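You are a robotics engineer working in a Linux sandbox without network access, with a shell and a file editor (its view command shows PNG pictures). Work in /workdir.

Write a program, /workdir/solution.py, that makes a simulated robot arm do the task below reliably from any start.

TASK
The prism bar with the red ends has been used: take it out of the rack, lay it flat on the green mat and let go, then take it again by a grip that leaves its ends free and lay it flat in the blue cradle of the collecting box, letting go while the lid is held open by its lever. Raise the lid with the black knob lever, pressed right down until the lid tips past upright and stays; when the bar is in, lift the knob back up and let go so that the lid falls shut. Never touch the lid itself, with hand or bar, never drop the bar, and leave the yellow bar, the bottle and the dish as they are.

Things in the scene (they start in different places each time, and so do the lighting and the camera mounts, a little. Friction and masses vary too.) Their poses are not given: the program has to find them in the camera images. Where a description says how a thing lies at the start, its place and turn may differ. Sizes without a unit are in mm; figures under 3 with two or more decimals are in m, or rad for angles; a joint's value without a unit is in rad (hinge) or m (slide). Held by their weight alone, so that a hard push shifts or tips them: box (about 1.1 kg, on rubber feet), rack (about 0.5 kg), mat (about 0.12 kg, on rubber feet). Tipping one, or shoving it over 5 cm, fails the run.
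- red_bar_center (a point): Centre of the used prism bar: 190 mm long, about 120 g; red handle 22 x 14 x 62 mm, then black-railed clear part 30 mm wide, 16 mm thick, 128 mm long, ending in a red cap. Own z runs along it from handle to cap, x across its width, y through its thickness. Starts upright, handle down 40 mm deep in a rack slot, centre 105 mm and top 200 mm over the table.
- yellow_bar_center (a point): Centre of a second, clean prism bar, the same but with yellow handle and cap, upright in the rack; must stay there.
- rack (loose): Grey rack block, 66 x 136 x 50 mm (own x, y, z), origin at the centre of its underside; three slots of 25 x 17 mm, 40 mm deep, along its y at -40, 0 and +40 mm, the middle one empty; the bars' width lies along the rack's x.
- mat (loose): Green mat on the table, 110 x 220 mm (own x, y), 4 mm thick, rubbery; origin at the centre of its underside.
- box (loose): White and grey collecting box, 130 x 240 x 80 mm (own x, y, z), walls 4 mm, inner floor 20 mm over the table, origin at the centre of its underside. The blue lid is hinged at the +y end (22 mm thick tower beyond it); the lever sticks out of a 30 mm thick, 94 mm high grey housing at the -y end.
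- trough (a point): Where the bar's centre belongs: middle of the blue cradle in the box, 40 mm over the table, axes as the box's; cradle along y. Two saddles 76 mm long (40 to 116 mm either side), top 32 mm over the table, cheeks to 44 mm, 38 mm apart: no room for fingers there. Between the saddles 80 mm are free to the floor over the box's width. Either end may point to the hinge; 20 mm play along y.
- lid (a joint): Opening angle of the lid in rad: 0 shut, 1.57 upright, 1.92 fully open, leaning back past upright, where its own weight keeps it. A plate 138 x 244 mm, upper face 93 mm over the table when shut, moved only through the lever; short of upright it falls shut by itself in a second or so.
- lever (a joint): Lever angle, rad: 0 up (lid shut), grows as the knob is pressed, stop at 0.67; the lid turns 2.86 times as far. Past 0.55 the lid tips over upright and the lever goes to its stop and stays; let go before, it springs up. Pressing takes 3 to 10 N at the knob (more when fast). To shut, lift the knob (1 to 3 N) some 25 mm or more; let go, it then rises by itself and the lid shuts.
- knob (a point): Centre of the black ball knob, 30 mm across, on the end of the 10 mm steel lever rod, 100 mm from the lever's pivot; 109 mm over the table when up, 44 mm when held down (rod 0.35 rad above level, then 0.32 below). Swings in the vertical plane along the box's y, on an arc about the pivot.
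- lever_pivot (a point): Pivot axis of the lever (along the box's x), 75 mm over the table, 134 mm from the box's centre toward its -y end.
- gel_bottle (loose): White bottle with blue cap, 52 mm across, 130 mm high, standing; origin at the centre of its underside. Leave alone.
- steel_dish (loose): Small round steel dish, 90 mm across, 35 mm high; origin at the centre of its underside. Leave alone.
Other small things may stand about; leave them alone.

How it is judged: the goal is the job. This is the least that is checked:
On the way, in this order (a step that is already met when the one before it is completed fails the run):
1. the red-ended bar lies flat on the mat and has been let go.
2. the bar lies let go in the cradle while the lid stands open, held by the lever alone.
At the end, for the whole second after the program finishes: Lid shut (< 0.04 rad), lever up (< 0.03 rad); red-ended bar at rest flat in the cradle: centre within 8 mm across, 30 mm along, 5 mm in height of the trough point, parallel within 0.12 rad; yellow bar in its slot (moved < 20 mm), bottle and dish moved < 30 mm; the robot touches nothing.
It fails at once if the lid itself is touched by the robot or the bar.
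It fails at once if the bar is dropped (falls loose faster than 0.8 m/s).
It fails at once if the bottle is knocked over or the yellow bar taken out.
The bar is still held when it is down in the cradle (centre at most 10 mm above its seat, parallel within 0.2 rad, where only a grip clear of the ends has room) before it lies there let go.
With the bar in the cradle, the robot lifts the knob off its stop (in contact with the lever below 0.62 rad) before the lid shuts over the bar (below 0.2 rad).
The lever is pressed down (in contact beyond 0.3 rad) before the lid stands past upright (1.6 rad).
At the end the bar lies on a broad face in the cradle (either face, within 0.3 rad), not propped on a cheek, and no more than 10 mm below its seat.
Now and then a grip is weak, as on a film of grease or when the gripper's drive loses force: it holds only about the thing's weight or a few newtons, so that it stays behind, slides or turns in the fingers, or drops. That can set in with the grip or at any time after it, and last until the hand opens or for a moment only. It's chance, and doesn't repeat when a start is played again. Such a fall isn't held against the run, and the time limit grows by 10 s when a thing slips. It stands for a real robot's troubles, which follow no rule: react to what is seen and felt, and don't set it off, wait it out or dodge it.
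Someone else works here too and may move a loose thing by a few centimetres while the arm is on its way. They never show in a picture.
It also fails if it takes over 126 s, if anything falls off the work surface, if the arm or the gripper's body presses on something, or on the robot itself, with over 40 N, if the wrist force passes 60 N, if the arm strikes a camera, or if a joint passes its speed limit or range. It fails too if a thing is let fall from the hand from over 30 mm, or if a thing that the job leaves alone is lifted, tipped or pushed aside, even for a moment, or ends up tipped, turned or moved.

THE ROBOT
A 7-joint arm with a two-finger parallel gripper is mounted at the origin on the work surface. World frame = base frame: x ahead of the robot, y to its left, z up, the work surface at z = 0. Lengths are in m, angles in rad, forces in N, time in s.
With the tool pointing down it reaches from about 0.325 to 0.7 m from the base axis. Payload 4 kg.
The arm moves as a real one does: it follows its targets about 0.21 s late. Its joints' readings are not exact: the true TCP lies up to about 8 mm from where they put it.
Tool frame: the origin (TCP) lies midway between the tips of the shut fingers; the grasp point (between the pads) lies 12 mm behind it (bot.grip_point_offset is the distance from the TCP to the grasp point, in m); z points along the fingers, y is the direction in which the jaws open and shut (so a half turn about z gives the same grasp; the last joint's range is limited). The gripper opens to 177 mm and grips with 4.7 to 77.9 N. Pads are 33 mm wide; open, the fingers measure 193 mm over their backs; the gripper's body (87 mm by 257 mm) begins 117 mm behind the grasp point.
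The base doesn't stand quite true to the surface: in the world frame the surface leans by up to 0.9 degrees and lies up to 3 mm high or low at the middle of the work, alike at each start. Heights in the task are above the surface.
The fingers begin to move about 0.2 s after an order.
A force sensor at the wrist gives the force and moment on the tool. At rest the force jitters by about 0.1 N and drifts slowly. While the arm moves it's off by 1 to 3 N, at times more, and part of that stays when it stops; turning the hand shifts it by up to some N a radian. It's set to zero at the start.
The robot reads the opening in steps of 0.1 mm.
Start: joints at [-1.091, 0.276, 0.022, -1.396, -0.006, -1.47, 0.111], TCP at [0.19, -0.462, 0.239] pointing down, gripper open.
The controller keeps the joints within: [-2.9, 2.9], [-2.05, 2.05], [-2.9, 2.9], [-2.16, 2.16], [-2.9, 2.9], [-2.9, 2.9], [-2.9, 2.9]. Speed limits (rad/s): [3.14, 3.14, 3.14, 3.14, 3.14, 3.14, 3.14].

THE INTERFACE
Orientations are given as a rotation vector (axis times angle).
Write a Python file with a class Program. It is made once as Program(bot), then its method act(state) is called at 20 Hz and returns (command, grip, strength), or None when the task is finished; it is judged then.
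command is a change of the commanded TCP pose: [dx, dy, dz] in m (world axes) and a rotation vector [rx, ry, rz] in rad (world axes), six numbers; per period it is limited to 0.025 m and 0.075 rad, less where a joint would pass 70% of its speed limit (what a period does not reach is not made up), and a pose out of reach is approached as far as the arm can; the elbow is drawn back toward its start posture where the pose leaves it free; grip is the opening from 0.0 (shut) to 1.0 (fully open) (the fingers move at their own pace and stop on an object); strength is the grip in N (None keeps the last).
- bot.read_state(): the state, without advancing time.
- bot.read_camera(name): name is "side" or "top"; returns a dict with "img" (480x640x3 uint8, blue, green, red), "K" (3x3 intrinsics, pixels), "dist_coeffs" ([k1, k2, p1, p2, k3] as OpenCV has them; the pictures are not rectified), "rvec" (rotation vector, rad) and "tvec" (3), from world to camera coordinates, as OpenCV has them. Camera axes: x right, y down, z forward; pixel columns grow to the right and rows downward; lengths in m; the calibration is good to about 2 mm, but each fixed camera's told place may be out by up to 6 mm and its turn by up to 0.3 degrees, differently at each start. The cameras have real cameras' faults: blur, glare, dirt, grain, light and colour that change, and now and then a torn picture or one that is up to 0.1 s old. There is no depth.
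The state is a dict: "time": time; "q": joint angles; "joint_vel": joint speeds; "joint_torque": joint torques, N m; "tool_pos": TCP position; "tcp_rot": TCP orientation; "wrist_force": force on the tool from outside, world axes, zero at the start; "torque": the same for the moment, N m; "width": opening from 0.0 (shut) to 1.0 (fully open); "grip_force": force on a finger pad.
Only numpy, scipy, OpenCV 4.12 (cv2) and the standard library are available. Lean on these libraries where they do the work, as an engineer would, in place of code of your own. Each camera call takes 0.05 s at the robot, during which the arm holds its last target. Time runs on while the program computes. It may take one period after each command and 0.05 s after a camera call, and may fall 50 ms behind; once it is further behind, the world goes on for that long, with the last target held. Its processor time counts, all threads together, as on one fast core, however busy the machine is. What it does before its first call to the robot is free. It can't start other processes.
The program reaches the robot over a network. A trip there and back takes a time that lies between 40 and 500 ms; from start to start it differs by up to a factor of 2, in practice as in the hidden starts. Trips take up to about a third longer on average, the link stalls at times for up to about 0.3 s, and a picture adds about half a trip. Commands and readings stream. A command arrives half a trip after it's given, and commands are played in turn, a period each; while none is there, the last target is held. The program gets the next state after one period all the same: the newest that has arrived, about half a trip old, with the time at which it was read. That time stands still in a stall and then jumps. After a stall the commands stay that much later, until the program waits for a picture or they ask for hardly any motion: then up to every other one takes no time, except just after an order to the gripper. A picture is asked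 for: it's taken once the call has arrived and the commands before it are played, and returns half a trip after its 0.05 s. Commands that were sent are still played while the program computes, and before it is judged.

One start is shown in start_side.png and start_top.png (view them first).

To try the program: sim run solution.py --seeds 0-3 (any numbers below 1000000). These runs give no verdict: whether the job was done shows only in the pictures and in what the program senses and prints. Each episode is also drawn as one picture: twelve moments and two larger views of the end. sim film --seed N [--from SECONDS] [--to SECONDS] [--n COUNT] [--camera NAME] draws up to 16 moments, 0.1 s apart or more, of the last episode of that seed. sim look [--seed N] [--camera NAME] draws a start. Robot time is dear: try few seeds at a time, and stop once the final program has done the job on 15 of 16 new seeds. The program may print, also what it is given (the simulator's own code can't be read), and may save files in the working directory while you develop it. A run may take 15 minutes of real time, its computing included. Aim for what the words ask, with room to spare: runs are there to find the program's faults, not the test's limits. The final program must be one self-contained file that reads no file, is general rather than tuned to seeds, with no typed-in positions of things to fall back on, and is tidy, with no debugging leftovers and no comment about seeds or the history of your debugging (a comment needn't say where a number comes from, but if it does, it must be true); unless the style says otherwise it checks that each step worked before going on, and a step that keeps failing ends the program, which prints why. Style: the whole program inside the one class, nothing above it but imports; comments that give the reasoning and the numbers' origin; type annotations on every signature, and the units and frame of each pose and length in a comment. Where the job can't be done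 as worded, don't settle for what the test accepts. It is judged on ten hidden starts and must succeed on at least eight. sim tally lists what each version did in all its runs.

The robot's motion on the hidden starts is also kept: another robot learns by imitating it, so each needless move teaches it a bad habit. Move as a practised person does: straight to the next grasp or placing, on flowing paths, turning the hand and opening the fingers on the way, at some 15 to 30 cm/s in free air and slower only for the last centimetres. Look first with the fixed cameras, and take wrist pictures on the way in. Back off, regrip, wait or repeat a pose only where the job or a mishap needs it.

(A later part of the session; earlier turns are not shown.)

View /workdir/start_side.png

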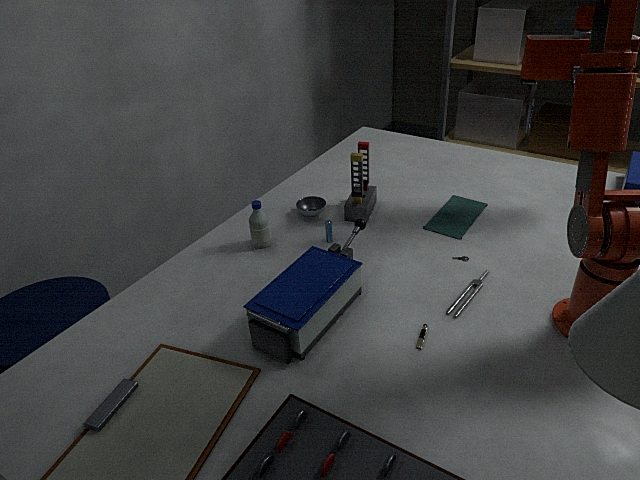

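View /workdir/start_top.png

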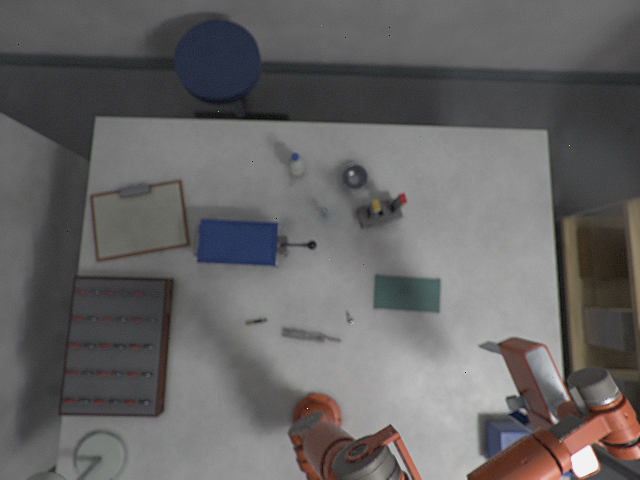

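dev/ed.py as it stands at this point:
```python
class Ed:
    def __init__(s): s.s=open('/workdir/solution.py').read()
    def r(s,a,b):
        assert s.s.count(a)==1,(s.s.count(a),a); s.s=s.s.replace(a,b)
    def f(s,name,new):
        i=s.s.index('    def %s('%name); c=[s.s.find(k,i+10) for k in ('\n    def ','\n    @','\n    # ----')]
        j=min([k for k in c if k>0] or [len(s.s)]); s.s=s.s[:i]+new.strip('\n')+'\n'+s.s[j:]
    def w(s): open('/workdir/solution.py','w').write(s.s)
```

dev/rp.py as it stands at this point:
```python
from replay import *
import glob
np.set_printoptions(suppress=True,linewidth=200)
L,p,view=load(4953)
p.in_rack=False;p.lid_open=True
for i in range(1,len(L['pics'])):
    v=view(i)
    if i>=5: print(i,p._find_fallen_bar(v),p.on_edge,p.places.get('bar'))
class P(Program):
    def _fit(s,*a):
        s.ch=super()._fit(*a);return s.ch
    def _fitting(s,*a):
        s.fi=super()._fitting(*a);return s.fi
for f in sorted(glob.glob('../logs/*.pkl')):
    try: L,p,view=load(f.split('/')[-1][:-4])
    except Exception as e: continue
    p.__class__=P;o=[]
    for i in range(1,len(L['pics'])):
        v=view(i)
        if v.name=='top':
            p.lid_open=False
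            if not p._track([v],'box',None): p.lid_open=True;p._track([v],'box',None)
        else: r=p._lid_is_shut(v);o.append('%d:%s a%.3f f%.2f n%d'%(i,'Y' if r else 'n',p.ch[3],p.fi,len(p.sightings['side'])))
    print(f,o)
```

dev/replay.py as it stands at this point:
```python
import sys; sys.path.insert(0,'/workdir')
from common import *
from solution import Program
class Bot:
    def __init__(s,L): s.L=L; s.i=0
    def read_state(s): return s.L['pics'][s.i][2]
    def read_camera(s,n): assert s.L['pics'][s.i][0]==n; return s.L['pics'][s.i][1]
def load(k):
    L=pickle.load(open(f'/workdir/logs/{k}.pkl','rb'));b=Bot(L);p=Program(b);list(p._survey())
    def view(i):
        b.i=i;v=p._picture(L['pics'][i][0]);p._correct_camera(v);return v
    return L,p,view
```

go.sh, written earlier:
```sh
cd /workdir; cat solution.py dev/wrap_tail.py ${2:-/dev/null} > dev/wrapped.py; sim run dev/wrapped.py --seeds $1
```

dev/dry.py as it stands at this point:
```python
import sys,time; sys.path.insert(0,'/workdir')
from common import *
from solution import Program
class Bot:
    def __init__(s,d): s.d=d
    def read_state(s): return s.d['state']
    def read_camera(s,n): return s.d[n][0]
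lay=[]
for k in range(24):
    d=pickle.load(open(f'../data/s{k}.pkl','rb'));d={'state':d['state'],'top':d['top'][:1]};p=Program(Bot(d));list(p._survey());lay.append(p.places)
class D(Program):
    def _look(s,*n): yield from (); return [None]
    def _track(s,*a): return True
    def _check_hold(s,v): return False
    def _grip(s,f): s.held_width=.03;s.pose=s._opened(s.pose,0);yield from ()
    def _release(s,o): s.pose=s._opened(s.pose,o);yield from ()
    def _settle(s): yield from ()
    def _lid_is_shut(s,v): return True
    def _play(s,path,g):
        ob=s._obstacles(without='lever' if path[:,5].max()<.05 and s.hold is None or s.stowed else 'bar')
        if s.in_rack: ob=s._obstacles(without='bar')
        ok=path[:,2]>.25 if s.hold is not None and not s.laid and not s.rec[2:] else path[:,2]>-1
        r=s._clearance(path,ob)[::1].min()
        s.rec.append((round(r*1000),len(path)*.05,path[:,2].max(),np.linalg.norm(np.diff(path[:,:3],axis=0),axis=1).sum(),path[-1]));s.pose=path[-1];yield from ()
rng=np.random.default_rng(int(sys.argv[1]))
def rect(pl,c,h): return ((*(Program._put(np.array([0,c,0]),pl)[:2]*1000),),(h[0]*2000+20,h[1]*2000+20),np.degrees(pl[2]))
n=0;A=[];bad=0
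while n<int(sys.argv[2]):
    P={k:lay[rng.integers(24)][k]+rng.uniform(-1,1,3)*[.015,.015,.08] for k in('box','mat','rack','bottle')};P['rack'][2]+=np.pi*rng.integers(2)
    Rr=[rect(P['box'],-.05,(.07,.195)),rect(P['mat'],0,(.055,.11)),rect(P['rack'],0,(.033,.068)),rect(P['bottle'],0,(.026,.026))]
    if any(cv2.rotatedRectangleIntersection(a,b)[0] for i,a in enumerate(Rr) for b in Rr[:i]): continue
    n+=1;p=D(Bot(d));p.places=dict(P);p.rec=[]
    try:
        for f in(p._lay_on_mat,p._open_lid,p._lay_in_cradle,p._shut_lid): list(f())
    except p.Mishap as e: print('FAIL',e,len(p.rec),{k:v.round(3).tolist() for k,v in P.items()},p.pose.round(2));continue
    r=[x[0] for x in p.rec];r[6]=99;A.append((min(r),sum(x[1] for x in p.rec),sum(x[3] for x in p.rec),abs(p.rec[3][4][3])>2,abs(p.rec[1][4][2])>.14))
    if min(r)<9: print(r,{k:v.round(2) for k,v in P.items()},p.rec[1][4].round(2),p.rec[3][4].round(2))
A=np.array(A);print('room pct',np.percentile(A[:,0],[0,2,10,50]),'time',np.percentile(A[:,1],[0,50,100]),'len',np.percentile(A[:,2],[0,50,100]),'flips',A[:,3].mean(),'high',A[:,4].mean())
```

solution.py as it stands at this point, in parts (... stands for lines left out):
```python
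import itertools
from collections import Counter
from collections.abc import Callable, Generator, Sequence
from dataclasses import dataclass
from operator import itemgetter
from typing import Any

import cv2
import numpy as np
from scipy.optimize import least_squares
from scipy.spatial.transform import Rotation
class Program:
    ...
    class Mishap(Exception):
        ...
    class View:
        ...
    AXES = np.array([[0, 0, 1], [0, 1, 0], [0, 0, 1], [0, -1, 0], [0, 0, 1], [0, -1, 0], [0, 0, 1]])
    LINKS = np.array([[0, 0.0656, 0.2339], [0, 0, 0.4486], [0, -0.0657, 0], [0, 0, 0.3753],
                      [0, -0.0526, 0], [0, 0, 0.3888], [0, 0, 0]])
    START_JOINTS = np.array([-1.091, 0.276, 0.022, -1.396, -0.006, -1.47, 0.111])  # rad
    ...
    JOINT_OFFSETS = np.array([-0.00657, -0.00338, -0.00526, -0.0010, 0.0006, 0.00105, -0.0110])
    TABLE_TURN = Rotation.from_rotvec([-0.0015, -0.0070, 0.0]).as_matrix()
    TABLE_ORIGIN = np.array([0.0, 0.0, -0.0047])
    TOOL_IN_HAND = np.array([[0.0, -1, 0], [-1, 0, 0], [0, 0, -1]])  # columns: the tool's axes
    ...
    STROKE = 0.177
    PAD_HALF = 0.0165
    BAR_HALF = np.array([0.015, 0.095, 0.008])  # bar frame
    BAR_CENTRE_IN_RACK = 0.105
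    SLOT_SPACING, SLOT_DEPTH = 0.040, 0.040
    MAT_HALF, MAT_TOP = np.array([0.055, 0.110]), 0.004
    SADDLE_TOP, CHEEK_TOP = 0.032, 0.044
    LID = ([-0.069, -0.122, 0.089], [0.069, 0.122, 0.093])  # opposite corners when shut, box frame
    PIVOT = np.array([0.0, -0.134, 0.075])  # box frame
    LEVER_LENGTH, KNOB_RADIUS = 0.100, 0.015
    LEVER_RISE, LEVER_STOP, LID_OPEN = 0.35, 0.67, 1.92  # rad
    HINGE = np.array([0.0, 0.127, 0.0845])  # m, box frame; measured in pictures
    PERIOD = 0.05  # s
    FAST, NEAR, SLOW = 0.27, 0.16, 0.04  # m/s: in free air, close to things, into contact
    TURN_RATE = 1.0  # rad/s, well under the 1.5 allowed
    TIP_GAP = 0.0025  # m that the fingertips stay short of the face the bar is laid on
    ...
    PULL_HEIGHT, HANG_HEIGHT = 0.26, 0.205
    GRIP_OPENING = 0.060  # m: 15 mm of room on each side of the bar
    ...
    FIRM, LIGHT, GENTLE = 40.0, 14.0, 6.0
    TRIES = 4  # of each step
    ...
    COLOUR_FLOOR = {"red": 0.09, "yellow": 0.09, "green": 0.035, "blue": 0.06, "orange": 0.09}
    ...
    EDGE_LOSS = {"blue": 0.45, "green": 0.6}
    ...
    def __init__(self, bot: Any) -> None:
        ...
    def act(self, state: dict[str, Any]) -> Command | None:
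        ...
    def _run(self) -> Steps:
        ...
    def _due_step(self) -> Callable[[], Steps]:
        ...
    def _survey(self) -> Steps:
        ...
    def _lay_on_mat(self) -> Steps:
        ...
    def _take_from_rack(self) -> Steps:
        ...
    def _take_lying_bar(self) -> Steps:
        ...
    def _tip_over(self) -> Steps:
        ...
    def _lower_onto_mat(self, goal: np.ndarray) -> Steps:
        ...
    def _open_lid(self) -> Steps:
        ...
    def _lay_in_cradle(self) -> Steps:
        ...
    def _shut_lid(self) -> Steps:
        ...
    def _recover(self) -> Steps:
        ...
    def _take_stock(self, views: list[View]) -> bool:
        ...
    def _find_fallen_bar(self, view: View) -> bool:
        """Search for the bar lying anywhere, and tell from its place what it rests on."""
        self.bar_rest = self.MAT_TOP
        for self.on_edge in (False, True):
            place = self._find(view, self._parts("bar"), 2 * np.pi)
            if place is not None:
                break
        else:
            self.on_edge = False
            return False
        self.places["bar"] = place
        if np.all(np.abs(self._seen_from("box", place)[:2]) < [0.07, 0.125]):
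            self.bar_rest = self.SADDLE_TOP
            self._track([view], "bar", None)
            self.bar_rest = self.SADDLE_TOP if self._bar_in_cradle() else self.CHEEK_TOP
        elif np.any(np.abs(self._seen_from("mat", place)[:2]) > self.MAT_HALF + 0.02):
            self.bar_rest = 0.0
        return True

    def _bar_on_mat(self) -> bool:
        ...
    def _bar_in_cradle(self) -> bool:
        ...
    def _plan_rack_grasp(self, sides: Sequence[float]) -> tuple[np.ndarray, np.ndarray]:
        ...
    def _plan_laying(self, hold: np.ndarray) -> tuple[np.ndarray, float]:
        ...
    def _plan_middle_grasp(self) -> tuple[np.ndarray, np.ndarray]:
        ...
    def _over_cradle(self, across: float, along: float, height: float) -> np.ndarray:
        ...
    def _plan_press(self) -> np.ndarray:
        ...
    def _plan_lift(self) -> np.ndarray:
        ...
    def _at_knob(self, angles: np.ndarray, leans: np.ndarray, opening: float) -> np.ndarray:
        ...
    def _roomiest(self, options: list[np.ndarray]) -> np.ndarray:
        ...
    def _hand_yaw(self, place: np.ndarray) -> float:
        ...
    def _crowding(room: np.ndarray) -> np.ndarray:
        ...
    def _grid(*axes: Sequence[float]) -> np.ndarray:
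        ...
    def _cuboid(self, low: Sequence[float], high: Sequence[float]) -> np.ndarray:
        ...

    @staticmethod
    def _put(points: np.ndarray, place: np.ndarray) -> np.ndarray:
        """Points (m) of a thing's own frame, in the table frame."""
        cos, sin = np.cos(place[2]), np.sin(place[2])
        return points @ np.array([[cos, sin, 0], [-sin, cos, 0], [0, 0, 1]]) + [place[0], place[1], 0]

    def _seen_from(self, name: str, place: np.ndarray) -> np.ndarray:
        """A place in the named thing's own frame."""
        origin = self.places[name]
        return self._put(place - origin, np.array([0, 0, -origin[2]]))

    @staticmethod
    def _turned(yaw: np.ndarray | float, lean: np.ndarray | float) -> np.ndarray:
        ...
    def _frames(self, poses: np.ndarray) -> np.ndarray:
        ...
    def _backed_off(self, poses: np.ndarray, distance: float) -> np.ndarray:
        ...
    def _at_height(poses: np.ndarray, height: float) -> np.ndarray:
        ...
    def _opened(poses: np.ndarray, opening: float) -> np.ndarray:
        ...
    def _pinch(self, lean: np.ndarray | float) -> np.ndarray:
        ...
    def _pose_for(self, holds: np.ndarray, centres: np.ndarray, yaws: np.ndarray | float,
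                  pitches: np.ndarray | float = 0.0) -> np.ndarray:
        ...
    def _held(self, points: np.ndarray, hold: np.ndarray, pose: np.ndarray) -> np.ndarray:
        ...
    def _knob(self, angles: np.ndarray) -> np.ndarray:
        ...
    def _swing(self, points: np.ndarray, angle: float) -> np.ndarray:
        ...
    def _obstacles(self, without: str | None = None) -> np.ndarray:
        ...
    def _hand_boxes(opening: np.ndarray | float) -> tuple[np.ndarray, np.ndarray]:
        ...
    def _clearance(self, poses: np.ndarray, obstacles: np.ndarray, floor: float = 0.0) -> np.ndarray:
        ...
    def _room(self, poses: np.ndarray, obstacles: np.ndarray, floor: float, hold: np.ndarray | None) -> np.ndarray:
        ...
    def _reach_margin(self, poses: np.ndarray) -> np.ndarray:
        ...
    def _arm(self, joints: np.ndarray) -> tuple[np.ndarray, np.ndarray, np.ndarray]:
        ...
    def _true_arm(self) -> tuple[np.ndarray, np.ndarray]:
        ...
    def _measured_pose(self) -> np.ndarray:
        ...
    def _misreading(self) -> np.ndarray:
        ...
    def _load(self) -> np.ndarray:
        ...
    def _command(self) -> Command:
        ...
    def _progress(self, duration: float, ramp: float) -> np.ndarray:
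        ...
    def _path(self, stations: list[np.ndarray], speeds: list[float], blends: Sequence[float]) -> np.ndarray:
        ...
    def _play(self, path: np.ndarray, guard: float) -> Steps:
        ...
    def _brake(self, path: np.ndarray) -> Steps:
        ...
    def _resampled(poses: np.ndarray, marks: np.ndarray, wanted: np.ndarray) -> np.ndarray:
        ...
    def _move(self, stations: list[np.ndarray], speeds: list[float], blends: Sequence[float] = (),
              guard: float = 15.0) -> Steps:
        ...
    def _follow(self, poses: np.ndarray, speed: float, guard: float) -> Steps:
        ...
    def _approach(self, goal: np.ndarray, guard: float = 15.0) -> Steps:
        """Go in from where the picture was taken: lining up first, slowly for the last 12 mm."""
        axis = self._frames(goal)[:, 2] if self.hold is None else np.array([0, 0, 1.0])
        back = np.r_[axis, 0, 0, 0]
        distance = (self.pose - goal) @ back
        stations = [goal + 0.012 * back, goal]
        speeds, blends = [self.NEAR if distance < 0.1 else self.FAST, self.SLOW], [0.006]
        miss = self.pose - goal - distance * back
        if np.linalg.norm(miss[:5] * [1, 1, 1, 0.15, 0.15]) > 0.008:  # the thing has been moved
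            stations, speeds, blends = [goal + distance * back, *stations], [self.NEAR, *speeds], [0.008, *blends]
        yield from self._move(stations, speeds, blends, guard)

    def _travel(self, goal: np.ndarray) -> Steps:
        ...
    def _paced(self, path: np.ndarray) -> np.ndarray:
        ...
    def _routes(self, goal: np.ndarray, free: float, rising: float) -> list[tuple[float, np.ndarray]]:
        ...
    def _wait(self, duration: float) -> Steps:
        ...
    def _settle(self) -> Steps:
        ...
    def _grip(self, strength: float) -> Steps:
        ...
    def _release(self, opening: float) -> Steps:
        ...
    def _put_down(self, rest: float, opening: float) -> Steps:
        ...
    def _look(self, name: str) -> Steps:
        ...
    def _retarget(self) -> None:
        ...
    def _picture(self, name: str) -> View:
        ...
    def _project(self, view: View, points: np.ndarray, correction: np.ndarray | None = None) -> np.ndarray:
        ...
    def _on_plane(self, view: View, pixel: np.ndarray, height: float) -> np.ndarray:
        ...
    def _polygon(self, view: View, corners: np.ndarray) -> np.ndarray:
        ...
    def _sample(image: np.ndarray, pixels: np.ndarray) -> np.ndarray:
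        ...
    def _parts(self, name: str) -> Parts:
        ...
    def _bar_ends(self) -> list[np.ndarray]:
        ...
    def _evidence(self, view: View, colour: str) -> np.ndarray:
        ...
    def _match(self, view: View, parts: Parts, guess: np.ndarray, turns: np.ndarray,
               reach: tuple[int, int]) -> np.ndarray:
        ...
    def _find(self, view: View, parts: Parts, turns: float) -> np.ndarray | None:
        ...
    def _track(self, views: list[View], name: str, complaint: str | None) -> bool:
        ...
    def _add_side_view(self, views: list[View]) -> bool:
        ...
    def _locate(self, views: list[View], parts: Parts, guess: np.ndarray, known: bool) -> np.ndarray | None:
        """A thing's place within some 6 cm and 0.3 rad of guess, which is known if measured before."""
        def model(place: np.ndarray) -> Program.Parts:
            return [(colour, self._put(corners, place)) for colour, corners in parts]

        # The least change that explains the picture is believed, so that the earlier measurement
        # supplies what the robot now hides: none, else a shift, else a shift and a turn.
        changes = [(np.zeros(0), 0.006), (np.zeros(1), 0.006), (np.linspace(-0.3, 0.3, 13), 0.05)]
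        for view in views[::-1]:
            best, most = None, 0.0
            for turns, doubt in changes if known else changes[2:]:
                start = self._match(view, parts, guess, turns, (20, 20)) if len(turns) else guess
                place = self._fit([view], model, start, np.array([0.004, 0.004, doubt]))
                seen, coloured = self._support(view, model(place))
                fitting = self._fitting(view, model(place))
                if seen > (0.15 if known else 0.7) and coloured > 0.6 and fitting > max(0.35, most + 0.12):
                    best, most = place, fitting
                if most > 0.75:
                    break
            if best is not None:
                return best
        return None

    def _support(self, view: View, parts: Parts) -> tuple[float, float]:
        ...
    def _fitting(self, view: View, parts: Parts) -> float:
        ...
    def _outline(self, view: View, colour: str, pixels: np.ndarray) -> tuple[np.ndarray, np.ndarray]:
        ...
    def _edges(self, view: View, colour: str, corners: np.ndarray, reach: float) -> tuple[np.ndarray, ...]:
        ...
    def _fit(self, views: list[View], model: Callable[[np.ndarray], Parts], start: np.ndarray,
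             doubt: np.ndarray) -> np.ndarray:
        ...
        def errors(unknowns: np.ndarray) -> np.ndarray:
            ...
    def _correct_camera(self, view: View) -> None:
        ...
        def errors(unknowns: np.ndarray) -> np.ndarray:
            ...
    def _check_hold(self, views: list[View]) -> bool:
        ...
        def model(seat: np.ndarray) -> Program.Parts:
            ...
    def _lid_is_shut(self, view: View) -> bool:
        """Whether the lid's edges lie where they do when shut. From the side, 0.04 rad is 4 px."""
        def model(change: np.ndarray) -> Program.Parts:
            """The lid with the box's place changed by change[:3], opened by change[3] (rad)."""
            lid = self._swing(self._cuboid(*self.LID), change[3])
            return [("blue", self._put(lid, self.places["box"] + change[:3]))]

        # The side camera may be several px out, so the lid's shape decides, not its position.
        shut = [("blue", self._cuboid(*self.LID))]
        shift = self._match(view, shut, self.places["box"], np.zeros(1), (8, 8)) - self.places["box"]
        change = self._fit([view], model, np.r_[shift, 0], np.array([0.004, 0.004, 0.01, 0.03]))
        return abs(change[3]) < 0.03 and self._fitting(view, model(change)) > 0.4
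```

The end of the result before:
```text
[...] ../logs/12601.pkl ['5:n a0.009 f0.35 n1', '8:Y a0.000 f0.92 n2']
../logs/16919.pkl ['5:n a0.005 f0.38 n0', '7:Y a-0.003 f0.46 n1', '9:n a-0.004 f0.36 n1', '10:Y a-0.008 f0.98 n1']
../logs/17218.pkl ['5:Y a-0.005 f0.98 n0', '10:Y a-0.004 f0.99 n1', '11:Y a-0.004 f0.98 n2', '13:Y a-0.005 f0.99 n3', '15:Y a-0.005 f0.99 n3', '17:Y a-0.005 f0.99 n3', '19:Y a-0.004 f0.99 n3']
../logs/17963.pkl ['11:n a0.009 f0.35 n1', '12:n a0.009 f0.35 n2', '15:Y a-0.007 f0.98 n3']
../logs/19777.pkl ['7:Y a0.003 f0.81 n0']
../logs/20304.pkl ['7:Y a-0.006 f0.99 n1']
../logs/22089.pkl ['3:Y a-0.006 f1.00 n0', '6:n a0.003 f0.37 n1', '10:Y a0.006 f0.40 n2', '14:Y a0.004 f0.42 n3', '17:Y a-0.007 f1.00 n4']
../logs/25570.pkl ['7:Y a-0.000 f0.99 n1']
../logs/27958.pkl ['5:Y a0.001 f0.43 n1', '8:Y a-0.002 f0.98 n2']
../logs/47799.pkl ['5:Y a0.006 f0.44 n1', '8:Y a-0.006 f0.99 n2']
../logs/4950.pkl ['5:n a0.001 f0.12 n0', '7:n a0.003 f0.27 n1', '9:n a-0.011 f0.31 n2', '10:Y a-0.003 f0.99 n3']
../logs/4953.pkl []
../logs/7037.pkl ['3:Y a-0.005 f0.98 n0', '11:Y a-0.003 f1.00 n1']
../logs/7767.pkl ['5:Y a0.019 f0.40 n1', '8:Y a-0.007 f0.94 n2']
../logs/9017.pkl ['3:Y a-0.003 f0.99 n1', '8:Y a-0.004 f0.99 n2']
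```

```bash
cd /workdir/dev && export OPENBLAS_NUM_THREADS=1; python3 - <<'E'
from ed import Ed
e=Ed()
e.r('''        return abs(change[3]) < 0.03 and self._fitting(view, model(change)) > 0.4
''','''        # In pictures a shut lid fits over 0.8 of this outline, an open one under 0.5.
        return abs(change[3]) < 0.03 and self._fitting(view, model(change)) > 0.65
''')
e.r('''        for self.on_edge in (False, True):
            place = self._find(view, self._parts("bar"), 2 * np.pi)
            if place is not None:
                break
        else:
            self.on_edge = False
            return False
        self.places["bar"] = place
''','''        finds = []
        for self.on_edge in (True, False):
            parts = self._parts("bar")
            place = self._find(view, parts, 2 * np.pi)
            if place is not None:
                finds.append((self._fitting(view, self._placed(parts, place)), self.on_edge, place))
        if not finds:
            return False
        _, self.on_edge, place = max(finds, key=itemgetter(0))
        self.places["bar"] = place
''')
e.r('''    def _seen_from(''','''    def _placed(self, parts: Parts, place: np.ndarray) -> Parts:
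        """Parts (m) of a thing's own frame, in the table frame."""
        return [(colour, self._put(corners, place)) for colour, corners in parts]

    def _seen_from(''')
e.r('''        def model(place: np.ndarray) -> Program.Parts:
            return [(colour, self._put(corners, place)) for colour, corners in parts]

''','''        model = partial(self._placed, parts)
''')
e.r("from operator import","from functools import partial\nfrom operator import")
e.w()
E
python3 rp.py | head -8; for s in 0 1; do python3 dry.py 1$s 100 > dryb$s.txt & done; wait; cat dryb[01].txt | cut -c1-200
sed -i 's/def _look(s,\*n): yield/def _look(s,*n): yield/' dry.py;  bash go.sh 5 dev/injD.py; bash go.sh 23 dev/injC.py
```

```text
5 False False None
6 True True [ 0.4309 -0.2632 -3.0266]
7 True True [ 0.4315 -0.2633 -3.0269]
8 False False [ 0.4315 -0.2633 -3.0269]
../logs/10522.pkl ['5:n a-0.010 f0.46 n0', '7:n a-0.009 f0.44 n1', '9:n a0.000 f0.36 n1', '10:Y a-0.001 f0.99 n2']
../logs/12045.pkl ['5:n a0.001 f0.38 n1', '7:n a-0.010 f0.43 n2', '9:n a-0.003 f0.37 n2', '10:Y a-0.005 f0.99 n3']
../logs/12601.pkl ['5:n a0.009 f0.35 n1', '8:Y a0.000 f0.92 n2']
../logs/16919.pkl ['5:n a0.005 f0.38 n0', '7:n a-0.003 f0.46 n1', '9:n a-0.004 f0.36 n1', '10:Y a-0.008 f0.98 n1']
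FAIL there is no clear way for the hand 2 {'box': [0.484, 0.096, -0.11], 'mat': [0.373, -0.298, -0.068], 'rack': [0.628, -0.309, 5.768], 'bottle': [0.788, 0.066, -0.15]} [ 0.64 -0.28  0.17 -0.52 -0.59
[18, 18, 6, 20, 25, 66, 99, 101, 55, 49, 25, 53, 53, 63] {'box': array([ 0.59,  0.1 , -0.16]), 'mat': array([ 0.41, -0.38,  0.09]), 'rack': array([ 0.62, -0.29,  2.74]), 'bottle': array([ 0.76,  0.08,
[31, 30, 23, 10, 6, 66, 99, 60, 49, 33, 25, 64, 62, 63] {'box': array([ 0.63,  0.08, -0.24]), 'mat': array([ 0.42, -0.31, -0.06]), 'rack': array([ 0.63, -0.3 ,  5.77]), 'bottle': array([0.76, 0.07, 0.
room pct [ 6.   11.76 18.   23.  ] time [25.05 29.4  34.3 ] len [2.7349 3.4197 4.088 ] flips 0.0 high 0.4444444444444444
room pct [ 9.   12.98 19.8  24.  ] time [25.15  29.225 34.   ] len [2.8184 3.3868 3.9508] flips 0.0 high 0.37
seed 5: ran (49.73 s, 0.82 s of it while the program computed)
  peaks (forces smoothed over 0.04 s; joint_speed as a share of its limit): {'wrist_N': 6.44, 'joint_speed': 0.47}
  printed:
           plan 0.12
             4.6 _lay_on_mat n=[114] err[-0.5 -0.8  0.4] | rack [-1 -1  0] s1.00 a0.96 | plan 0.01
            10.6 _lay_on_mat n=[134] err[0.9 1.1 0.3] | rack [2 0 0] s1.00 a0.93 | mat [ 0 -4  1] s0.85 a0.82 | hold [-0.5   -1.    -0.002  0.004 -0.001] s0.65 a0.88 | put F[ 0.4 -0.4  0.2]->[-0.3  0.1  1.9] | plan 0.06
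            16.2 _open_lid n=[118] err[ 0.8 -1.2  0.5] | rack [0 0 0] s1.00 a0.88 | box [-2 -1  1] s0.67 a0.98 | mat [0 0 1] s1.00 a0.74 | bar [ 0 -1 -3] s1.00 a0.92 | plan 0.03
    INJECT open 24.4 [ 0.428 -0.286  0.163 -0.096 -0.4    0.   ]
    24.6 s, lay in cradle: the bar slipped out of the fingers
            21.5 _lay_in_cradle n=[118] err[ 0.6 -0.4  0.9] | rack [0 0 0] s1.00 a0.95 | box [1 1 3] s1.00 a0.94 | bar [ 0  0 -3] s0.68 a0.95 | plan 0.09
            26.7 _lay_in_cradle n=[133] err[0.2 0.1 0.1] | rack [-1  0  0] s0.22 a0.86 | mat [1 0 1] s0.50 a0.74 | box [0 0 1] s1.00 a0.94 | bar [-2 -1  0] s0.58 a0.96 | plan 0.01
            28.5 _lay_in_cradle n=[120] err[0.5 1.  0.3] | rack [1 0 0] s1.00 a0.94 | box [0 0 0] s1.00 a0.94 | bar [-1 -1  0] s0.66 a0.97 | plan 0.14
            34.9 _lay_in_cradle n=[97] err[ 0.7 -0.5  0.2] | rack [0 0 0] s1.00 a0.68 | box [0 1 1] s0.89 a0.92 | hold [-0.4   -1.     0.001  0.011 -0.001] s0.57 a0.96 | put F[-0.3 -0.2  0. ]->[ 0.1 -0.2  1.1] | plan 0.04
            41.4 _shut_lid n=[89] err[-1.  -0.4  0.1] | rack [0 1 0] s1.00 a0.88 | box [-1  0 -2] s1.00 a0.86 | bar [-1  2 -1] s1.00 a0.88 | INCRADLE [-0.1  1.9  0.6]
            48.2 _shut_lid n=[179] err[-0.2  0.8 -0.6] shut True
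    Done: the bar lies in the cradle and the lid is shut.
    /workdir/logs/4953.pkl
seed 5 drawn, picture: /workdir/pics/film_53_5.png
1 run
seed 23: ran (46.71 s, 1.15 s of it while the program computed)
  peaks (forces smoothed over 0.04 s; joint_speed as a share of its limit): {'wrist_N': 10.55, 'joint_speed': 0.43}; upsets: ['mat was moved 27 mm at 4.4 s']
  printed:
           plan 0.02
    INJECT open 8.1 [ 0.46  -0.278  0.207 -0.129 -0.937  0.   ]
             3.8 _lay_on_mat n=[164] err[ 1.1 -0.4  1.7] | rack [-1  3  0] s0.52 a0.91 | plan 0.06
    The bar has slid 5 mm and swung -1.63 rad.
    10.4 s, lay on mat: the bar slipped out of the fingers
             9.3 _lay_on_mat n=[119] err[1.1 1.3 0. ] | rack [0 0 0] s1.00 a0.98 | mat [17 18  4] s1.00 a0.83 | hold [-0.98  -1.     0.085 -1.63   0.   ] s0.67 a0.00
            12.3 _lay_on_mat n=[123] err[0.2 0.1 0.1] | rack [0 0 0] s1.00 a0.98 | mat [ 0 -1  0] s1.00 a0.85 | box [-2  3  2] s1.00 a1.00 | rack [0 0 0] s1.00 a0.47 | plan 0.00
            15.0 _lay_on_mat n=[120] err[ 0.7 -0.2  1.1] | rack [0 0 0] s1.00 a0.99 | box [0 0 1] s1.00 a1.00 | bar [0 1 0] s0.48 a0.96 | plan 0.01
            19.0 _lay_on_mat n=[110] err[-0.   0.4 -0.5] | rack [0 0 0] s0.00 a0.00 | mat [0 0 1] s0.27 a0.71 | hold [ 0. -1. -0. -0.  0.] s0.29 a0.93 | put F[-0.1  0.3 -0.9]->[ 0.3 -0.4  1.9] | plan 0.08
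            23.8 _open_lid n=[83] err[-0.3 -0.4  0.8] | rack [0 1 0] s0.45 a0.95 | box [ 0  1 -1] s1.00 a1.00 | mat [ 0 -1  0] s0.41 a0.62 | bar [-1 -2  0] s0.33 a0.92 | plan 0.01
            28.0 _lay_in_cradle n=[81] err[0.7 0.5 0.3] | rack [-1  0  0] s0.62 a1.00 | box [3 0 5] s1.00 a0.99 | bar [1 1 0] s0.27 a0.99 | plan 0.08
            32.5 _lay_in_cradle n=[106] err[-0.3  0.3 -0.5] | rack [0 0 0] s1.00 a0.99 | box [-1 -1  1] s0.78 a0.98 | hold [ 0. -1. -0.  0. -0.] s0.33 a0.87 | put F[0.6 0.  0.1]->[ 0.4 -0.   1.6] | plan 0.05
            38.3 _shut_lid n=[91] err[0.4 0.5 0.2] | rack [0 0 0] s0.00 a0.00 | box [ 0 -1  0] s1.00 a0.95 | bar [1 0 0] s1.00 a0.98 | INCRADLE [ 0.4  0.9 -0.1]
            45.2 _shut_lid n=[0] err[ 0.1 -0.1 -0.6] shut True
    Done: the bar lies in the cradle and the lid is shut.
    /workdir/logs/17218.pkl
seed 23 drawn, picture: /workdir/pics/film_54_23.png
1 run
```

```bash
cd /workdir/dev && cat > injE.py <<'E'
class Program(Program):
    hack=True
    def _plan_rack_grasp(s,sides):
        c=s._put(np.array([0,.04,.105]),s.places['rack']);h=np.array([-.75,-1,.03,0,0])
        return s._opened(s._pose_for(h,c,s._hand_yaw(s.places['rack'])+np.pi/2,np.pi/2),.05),h
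    def _grip(s,f):
        try: yield from super()._grip(f)
        except s.Mishap:
            if not s.hack: raise
    def _check_hold(s,v): return False if s.hack else super()._check_hold(v)
    def _lower_onto_mat(s,g):
        yield from super()._lower_onto_mat(g+[0,0,.0075*s.hack,0,0,0]); s.hack=False
E
bash go.sh 6 dev/injE.py
```

```text
seed 6: ran (11.19 s, 0.86 s of it while the program computed)
  peaks (forces smoothed over 0.04 s; joint_speed as a share of its limit): {'wrist_N': 4.19, 'joint_speed': 0.68}
  printed:
           plan 0.01
    9.1 s, lay on mat: there is no clear way for the hand
    9.1 s, lay on mat: there is no clear way for the hand
    9.1 s, lay on mat: there is no clear way for the hand
    9.1 s, lay on mat: there is no clear way for the hand
    Giving up: 'lay on mat' failed 4 times.
    /workdir/logs/19881.pkl
seed 6 drawn, picture: /workdir/pics/film_55_6.png
1 run
```

```bash
cd /workdir/dev && export OPENBLAS_NUM_THREADS=1; cat > dry2.py <<'E'
exec(open('dry.py').read().split('rng=np')[0])
for k in range(24):
  for ln in(.6,.75,.9):
    class E(D):
        def _plan_rack_grasp(s,sides):
            c=s._put(np.array([0,.04,.105]),s.places['rack']);h=np.array([-ln,-1,.03,0,0])
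            return s._opened(s._pose_for(h,c,s._hand_yaw(s.places['rack'])+np.pi/2,np.pi/2),.05),h
    p=E(Bot(d));p.places=dict(lay[k]);p.rec=[]
    try: list(p._lay_on_mat())
    except p.Mishap as e: continue
    if min(x[0] for x in p.rec)>12: print(k,ln,[x[0] for x in p.rec])
E
python3 dry2.py
```

```text
0 0.6 [48, 35, 60, 51]
0 0.75 [45, 35, 60, 34]
0 0.9 [42, 35, 60, 20]
1 0.75 [34, 35, 35, 35]
1 0.9 [42, 35, 29, 29]
2 0.6 [25, 25, 51, 25]
2 0.75 [44, 35, 60, 25]
2 0.9 [40, 35, 48, 25]
3 0.6 [48, 35, 60, 52]
3 0.75 [45, 35, 60, 27]
3 0.9 [42, 35, 47, 30]
4 0.75 [27, 27, 39, 70]
4 0.9 [42, 35, 47, 47]
5 0.75 [43, 35, 27, 27]
5 0.9 [41, 35, 36, 39]
6 0.6 [48, 35, 60, 46]
6 0.75 [45, 35, 60, 27]
6 0.9 [42, 35, 60, 79]
7 0.9 [15, 15, 18, 49]
8 0.75 [25, 25, 38, 33]
8 0.9 [39, 35, 36, 36]
9 0.75 [43, 35, 59, 29]
9 0.9 [38, 35, 60, 30]
10 0.6 [46, 35, 60, 65]
10 0.75 [45, 35, 53, 53]
10 0.9 [42, 35, 25, 28]
11 0.6 [48, 35, 60, 72]
11 0.75 [45, 35, 42, 42]
11 0.9 [42, 35, 27, 27]
13 0.6 [48, 35, 60, 70]
13 0.75 [45, 35, 41, 41]
13 0.9 [42, 35, 31, 34]
14 0.6 [48, 35, 60, 19]
14 0.75 [45, 35, 52, 52]
14 0.9 [42, 35, 26, 27]
15 0.6 [42, 35, 52, 52]
15 0.75 [45, 35, 37, 37]
15 0.9 [42, 35, 27, 29]
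16 0.75 [45, 35, 39, 39]
16 0.9 [42, 35, 27, 30]
17 0.6 [48, 35, 60, 46]
17 0.75 [45, 35, 60, 42]
17 0.9 [42, 35, 60, 39]
18 0.6 [48, 35, 60, 41]
18 0.75 [45, 35, 60, 26]
18 0.9 [42, 35, 60, 22]
19 0.6 [48, 35, 60, 29]
19 0.75 [45, 35, 60, 24]
19 0.9 [42, 35, 60, 24]
20 0.6 [48, 35, 60, 52]
20 0.75 [45, 35, 60, 31]
20 0.9 [42, 35, 60, 49]
21 0.9 [35, 35, 38, 38]
22 0.6 [39, 35, 60, 83]
22 0.75 [45, 35, 60, 73]
22 0.9 [42, 35, 60, 65]
23 0.75 [45, 35, 60, 44]
23 0.9 [42, 35, 60, 32]
```

```bash
cd /workdir/dev && export OPENBLAS_NUM_THREADS=1; python3 - <<'E'
import pickle,numpy as np
np.set_printoptions(suppress=True,linewidth=200)
L=pickle.load(open('../logs/19881.pkl','rb'))
for st,pose,_ in L['log'][::8]+L['log'][-1:]: print(round(st['time'],2),np.round(st['q'],2),np.round(st['joint_vel'],2),pose.round(3),round(st['width']*177,1))
print([(n,round(s['time'],2)) for n,c,s in L['pics']])
E
```

```text
0.0 [-1.09  0.28  0.03 -1.4  -0.01 -1.47  0.11] [-0. -0. -0.  0. -0. -0. -0.] [ 0.19  -0.464  0.24   0.395 -0.003  0.177] 177.0
0.95 [-1.09  0.28  0.03 -1.4  -0.01 -1.47  0.11] [-0.  0.  0. -0. -0. -0.  0.] [ 0.223 -0.443  0.234  0.529  0.069  0.166] 177.0
1.5 [-1.09  0.28  0.03 -1.4  -0.   -1.47  0.11] [-0.01  0.   -0.    0.    0.01 -0.   -0.01] [ 0.307 -0.387  0.218  0.87   0.253  0.137] 177.0
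1.91 [-1.05  0.23  0.03 -1.48 -0.   -1.39  0.08] [ 0.28 -0.34  0.16 -0.51 -0.01  0.45 -0.22] [ 0.393 -0.332  0.201  1.214  0.439  0.109] 171.3
2.31 [-0.92  0.08  0.08 -1.71  0.02 -1.13 -0.08] [ 0.29 -0.3   0.1  -0.53  0.18  0.68 -0.55] [ 0.472 -0.279  0.185  1.536  0.613  0.082] 144.7
2.69 [-0.83  0.01  0.1  -1.87  0.15 -0.89 -0.37] [ 0.19 -0.06  0.   -0.3   0.57  0.56 -1.  ] [ 0.546 -0.231  0.171  1.833  0.773  0.057] 117.6
3.11 [-0.79  0.04  0.1  -1.93  0.49 -0.74 -0.91] [-0.02  0.23 -0.01 -0.    0.91  0.12 -1.47] [ 0.568 -0.217  0.167  1.922  0.821  0.05 ] 88.3
4.37 [-0.88  0.28  0.17 -1.84  0.97 -0.84 -1.69] [ 0.02  0.    0.    0.    0.01 -0.01 -0.  ] [ 0.568 -0.217  0.166  1.958  0.821  0.05 ] 50.0
4.79 [-0.87  0.28  0.17 -1.84  0.97 -0.84 -1.69] [ 0.01  0.01  0.    0.01  0.   -0.02 -0.  ] [ 0.574 -0.215  0.161  2.321  0.821  0.05 ] 50.0
5.17 [-0.89  0.35  0.18 -1.75  0.92 -0.95 -1.74] [-0.15  0.42  0.07  0.58 -0.35 -0.66 -0.28] [ 0.579 -0.214  0.154  2.719  0.821  0.05 ] 50.0
5.58 [-0.94  0.56  0.27 -1.44  0.73 -1.26 -1.84] [-0.01  0.55  0.28  0.87 -0.52 -0.8  -0.19] [ 0.585 -0.212  0.148  3.118  0.821  0.05 ] 50.0
5.99 [-0.9   0.79  0.4  -1.04  0.51 -1.61 -1.9 ] [ 0.21  0.61  0.35  1.1  -0.56 -0.93 -0.13] [ 0.591 -0.21   0.142  3.517  0.821  0.05 ] 50.0
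6.39 [-0.76  1.08  0.58 -0.48  0.25 -2.06 -1.95] [ 0.46  0.74  1.01  1.68 -1.1  -1.26 -0.04] [ 0.596 -0.208  0.135  3.916  0.821  0.05 ] 50.0
6.78 [-0.74  1.22  1.3  -0.24 -0.43 -2.33 -1.93] [-0.16  0.24  2.04  0.   -1.87 -0.38  0.06] [ 0.602 -0.207  0.129  4.315  0.821  0.05 ] 50.0
7.18 [-0.74  1.31  1.95 -0.26 -1.1  -2.49 -2.03] [ 0.22  0.11  0.51 -0.06 -0.87 -0.36 -0.67] [ 0.608 -0.205  0.123  4.714  0.821  0.05 ] 50.0
7.57 [-0.62  1.33  1.93 -0.28 -1.28 -2.59 -2.37] [ 0.34  0.01 -0.32 -0.04 -0.34 -0.17 -0.99] [ 0.628 -0.197  0.133  5.046  0.821  0.05 ] 50.0
7.99 [-0.48  1.33  1.76 -0.31 -1.41 -2.62 -2.81] [ 0.25  0.   -0.4  -0.35 -0.02 -0.02 -0.71] [ 0.622 -0.2    0.126  5.063  0.821  0.05 ] 49.9
8.38 [-0.47  1.32  1.69 -0.51 -1.32 -2.62 -2.85] [-0.2   0.01  0.02 -0.51  0.31  0.02  0.31] [ 0.622 -0.2    0.127  5.063  0.821  0.   ] 50.0
8.78 [-0.52  1.32  1.71 -0.63 -1.26 -2.61 -2.77] [-0.04 -0.    0.03 -0.08  0.04  0.02  0.04] [ 0.622 -0.2    0.127  5.063  0.821  0.   ] 46.7
9.07 [-0.53  1.32  1.72 -0.64 -1.26 -2.61 -2.76] [-0.01 -0.    0.01 -0.02  0.01  0.01  0.01] [ 0.622 -0.2    0.127  5.063  0.821  0.   ] 1.5
[('top', 0.46), ('top', 4.23)]
```

```bash
cd /workdir/dev && python3 - <<'E'
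from ed import Ed
e=Ed()
e.r('''        miss = self.pose - goal - distance * back
        if np.linalg.norm(miss[:5] * [1, 1, 1, 0.15, 0.15]) > 0.008:  # the thing has been moved
''','''        miss = np.linalg.norm((self.pose - goal - distance * back) * [1, 1, 1, 0.15, 0.15, 0])  # m, turns at 0.15 m
        if miss > 0.07:  # the plan has changed, so the way there must be checked
            yield from self._travel(goal + distance * back)
        elif miss > 0.008:  # the thing has been moved
''')
e.w()
E
sed -i "s/s._hand_yaw(s.places\['rack'\])+np.pi\/2/s.places['rack'][2]+np.pi\/2/" injE.py; python3 - <<'E'
import sys; sys.path.insert(0,'/workdir')
from replay import *
L,p,v=load(19881);print(p.places['rack'])
E
```

```text
[ 0.6284 -0.2375  0.351 ]
```

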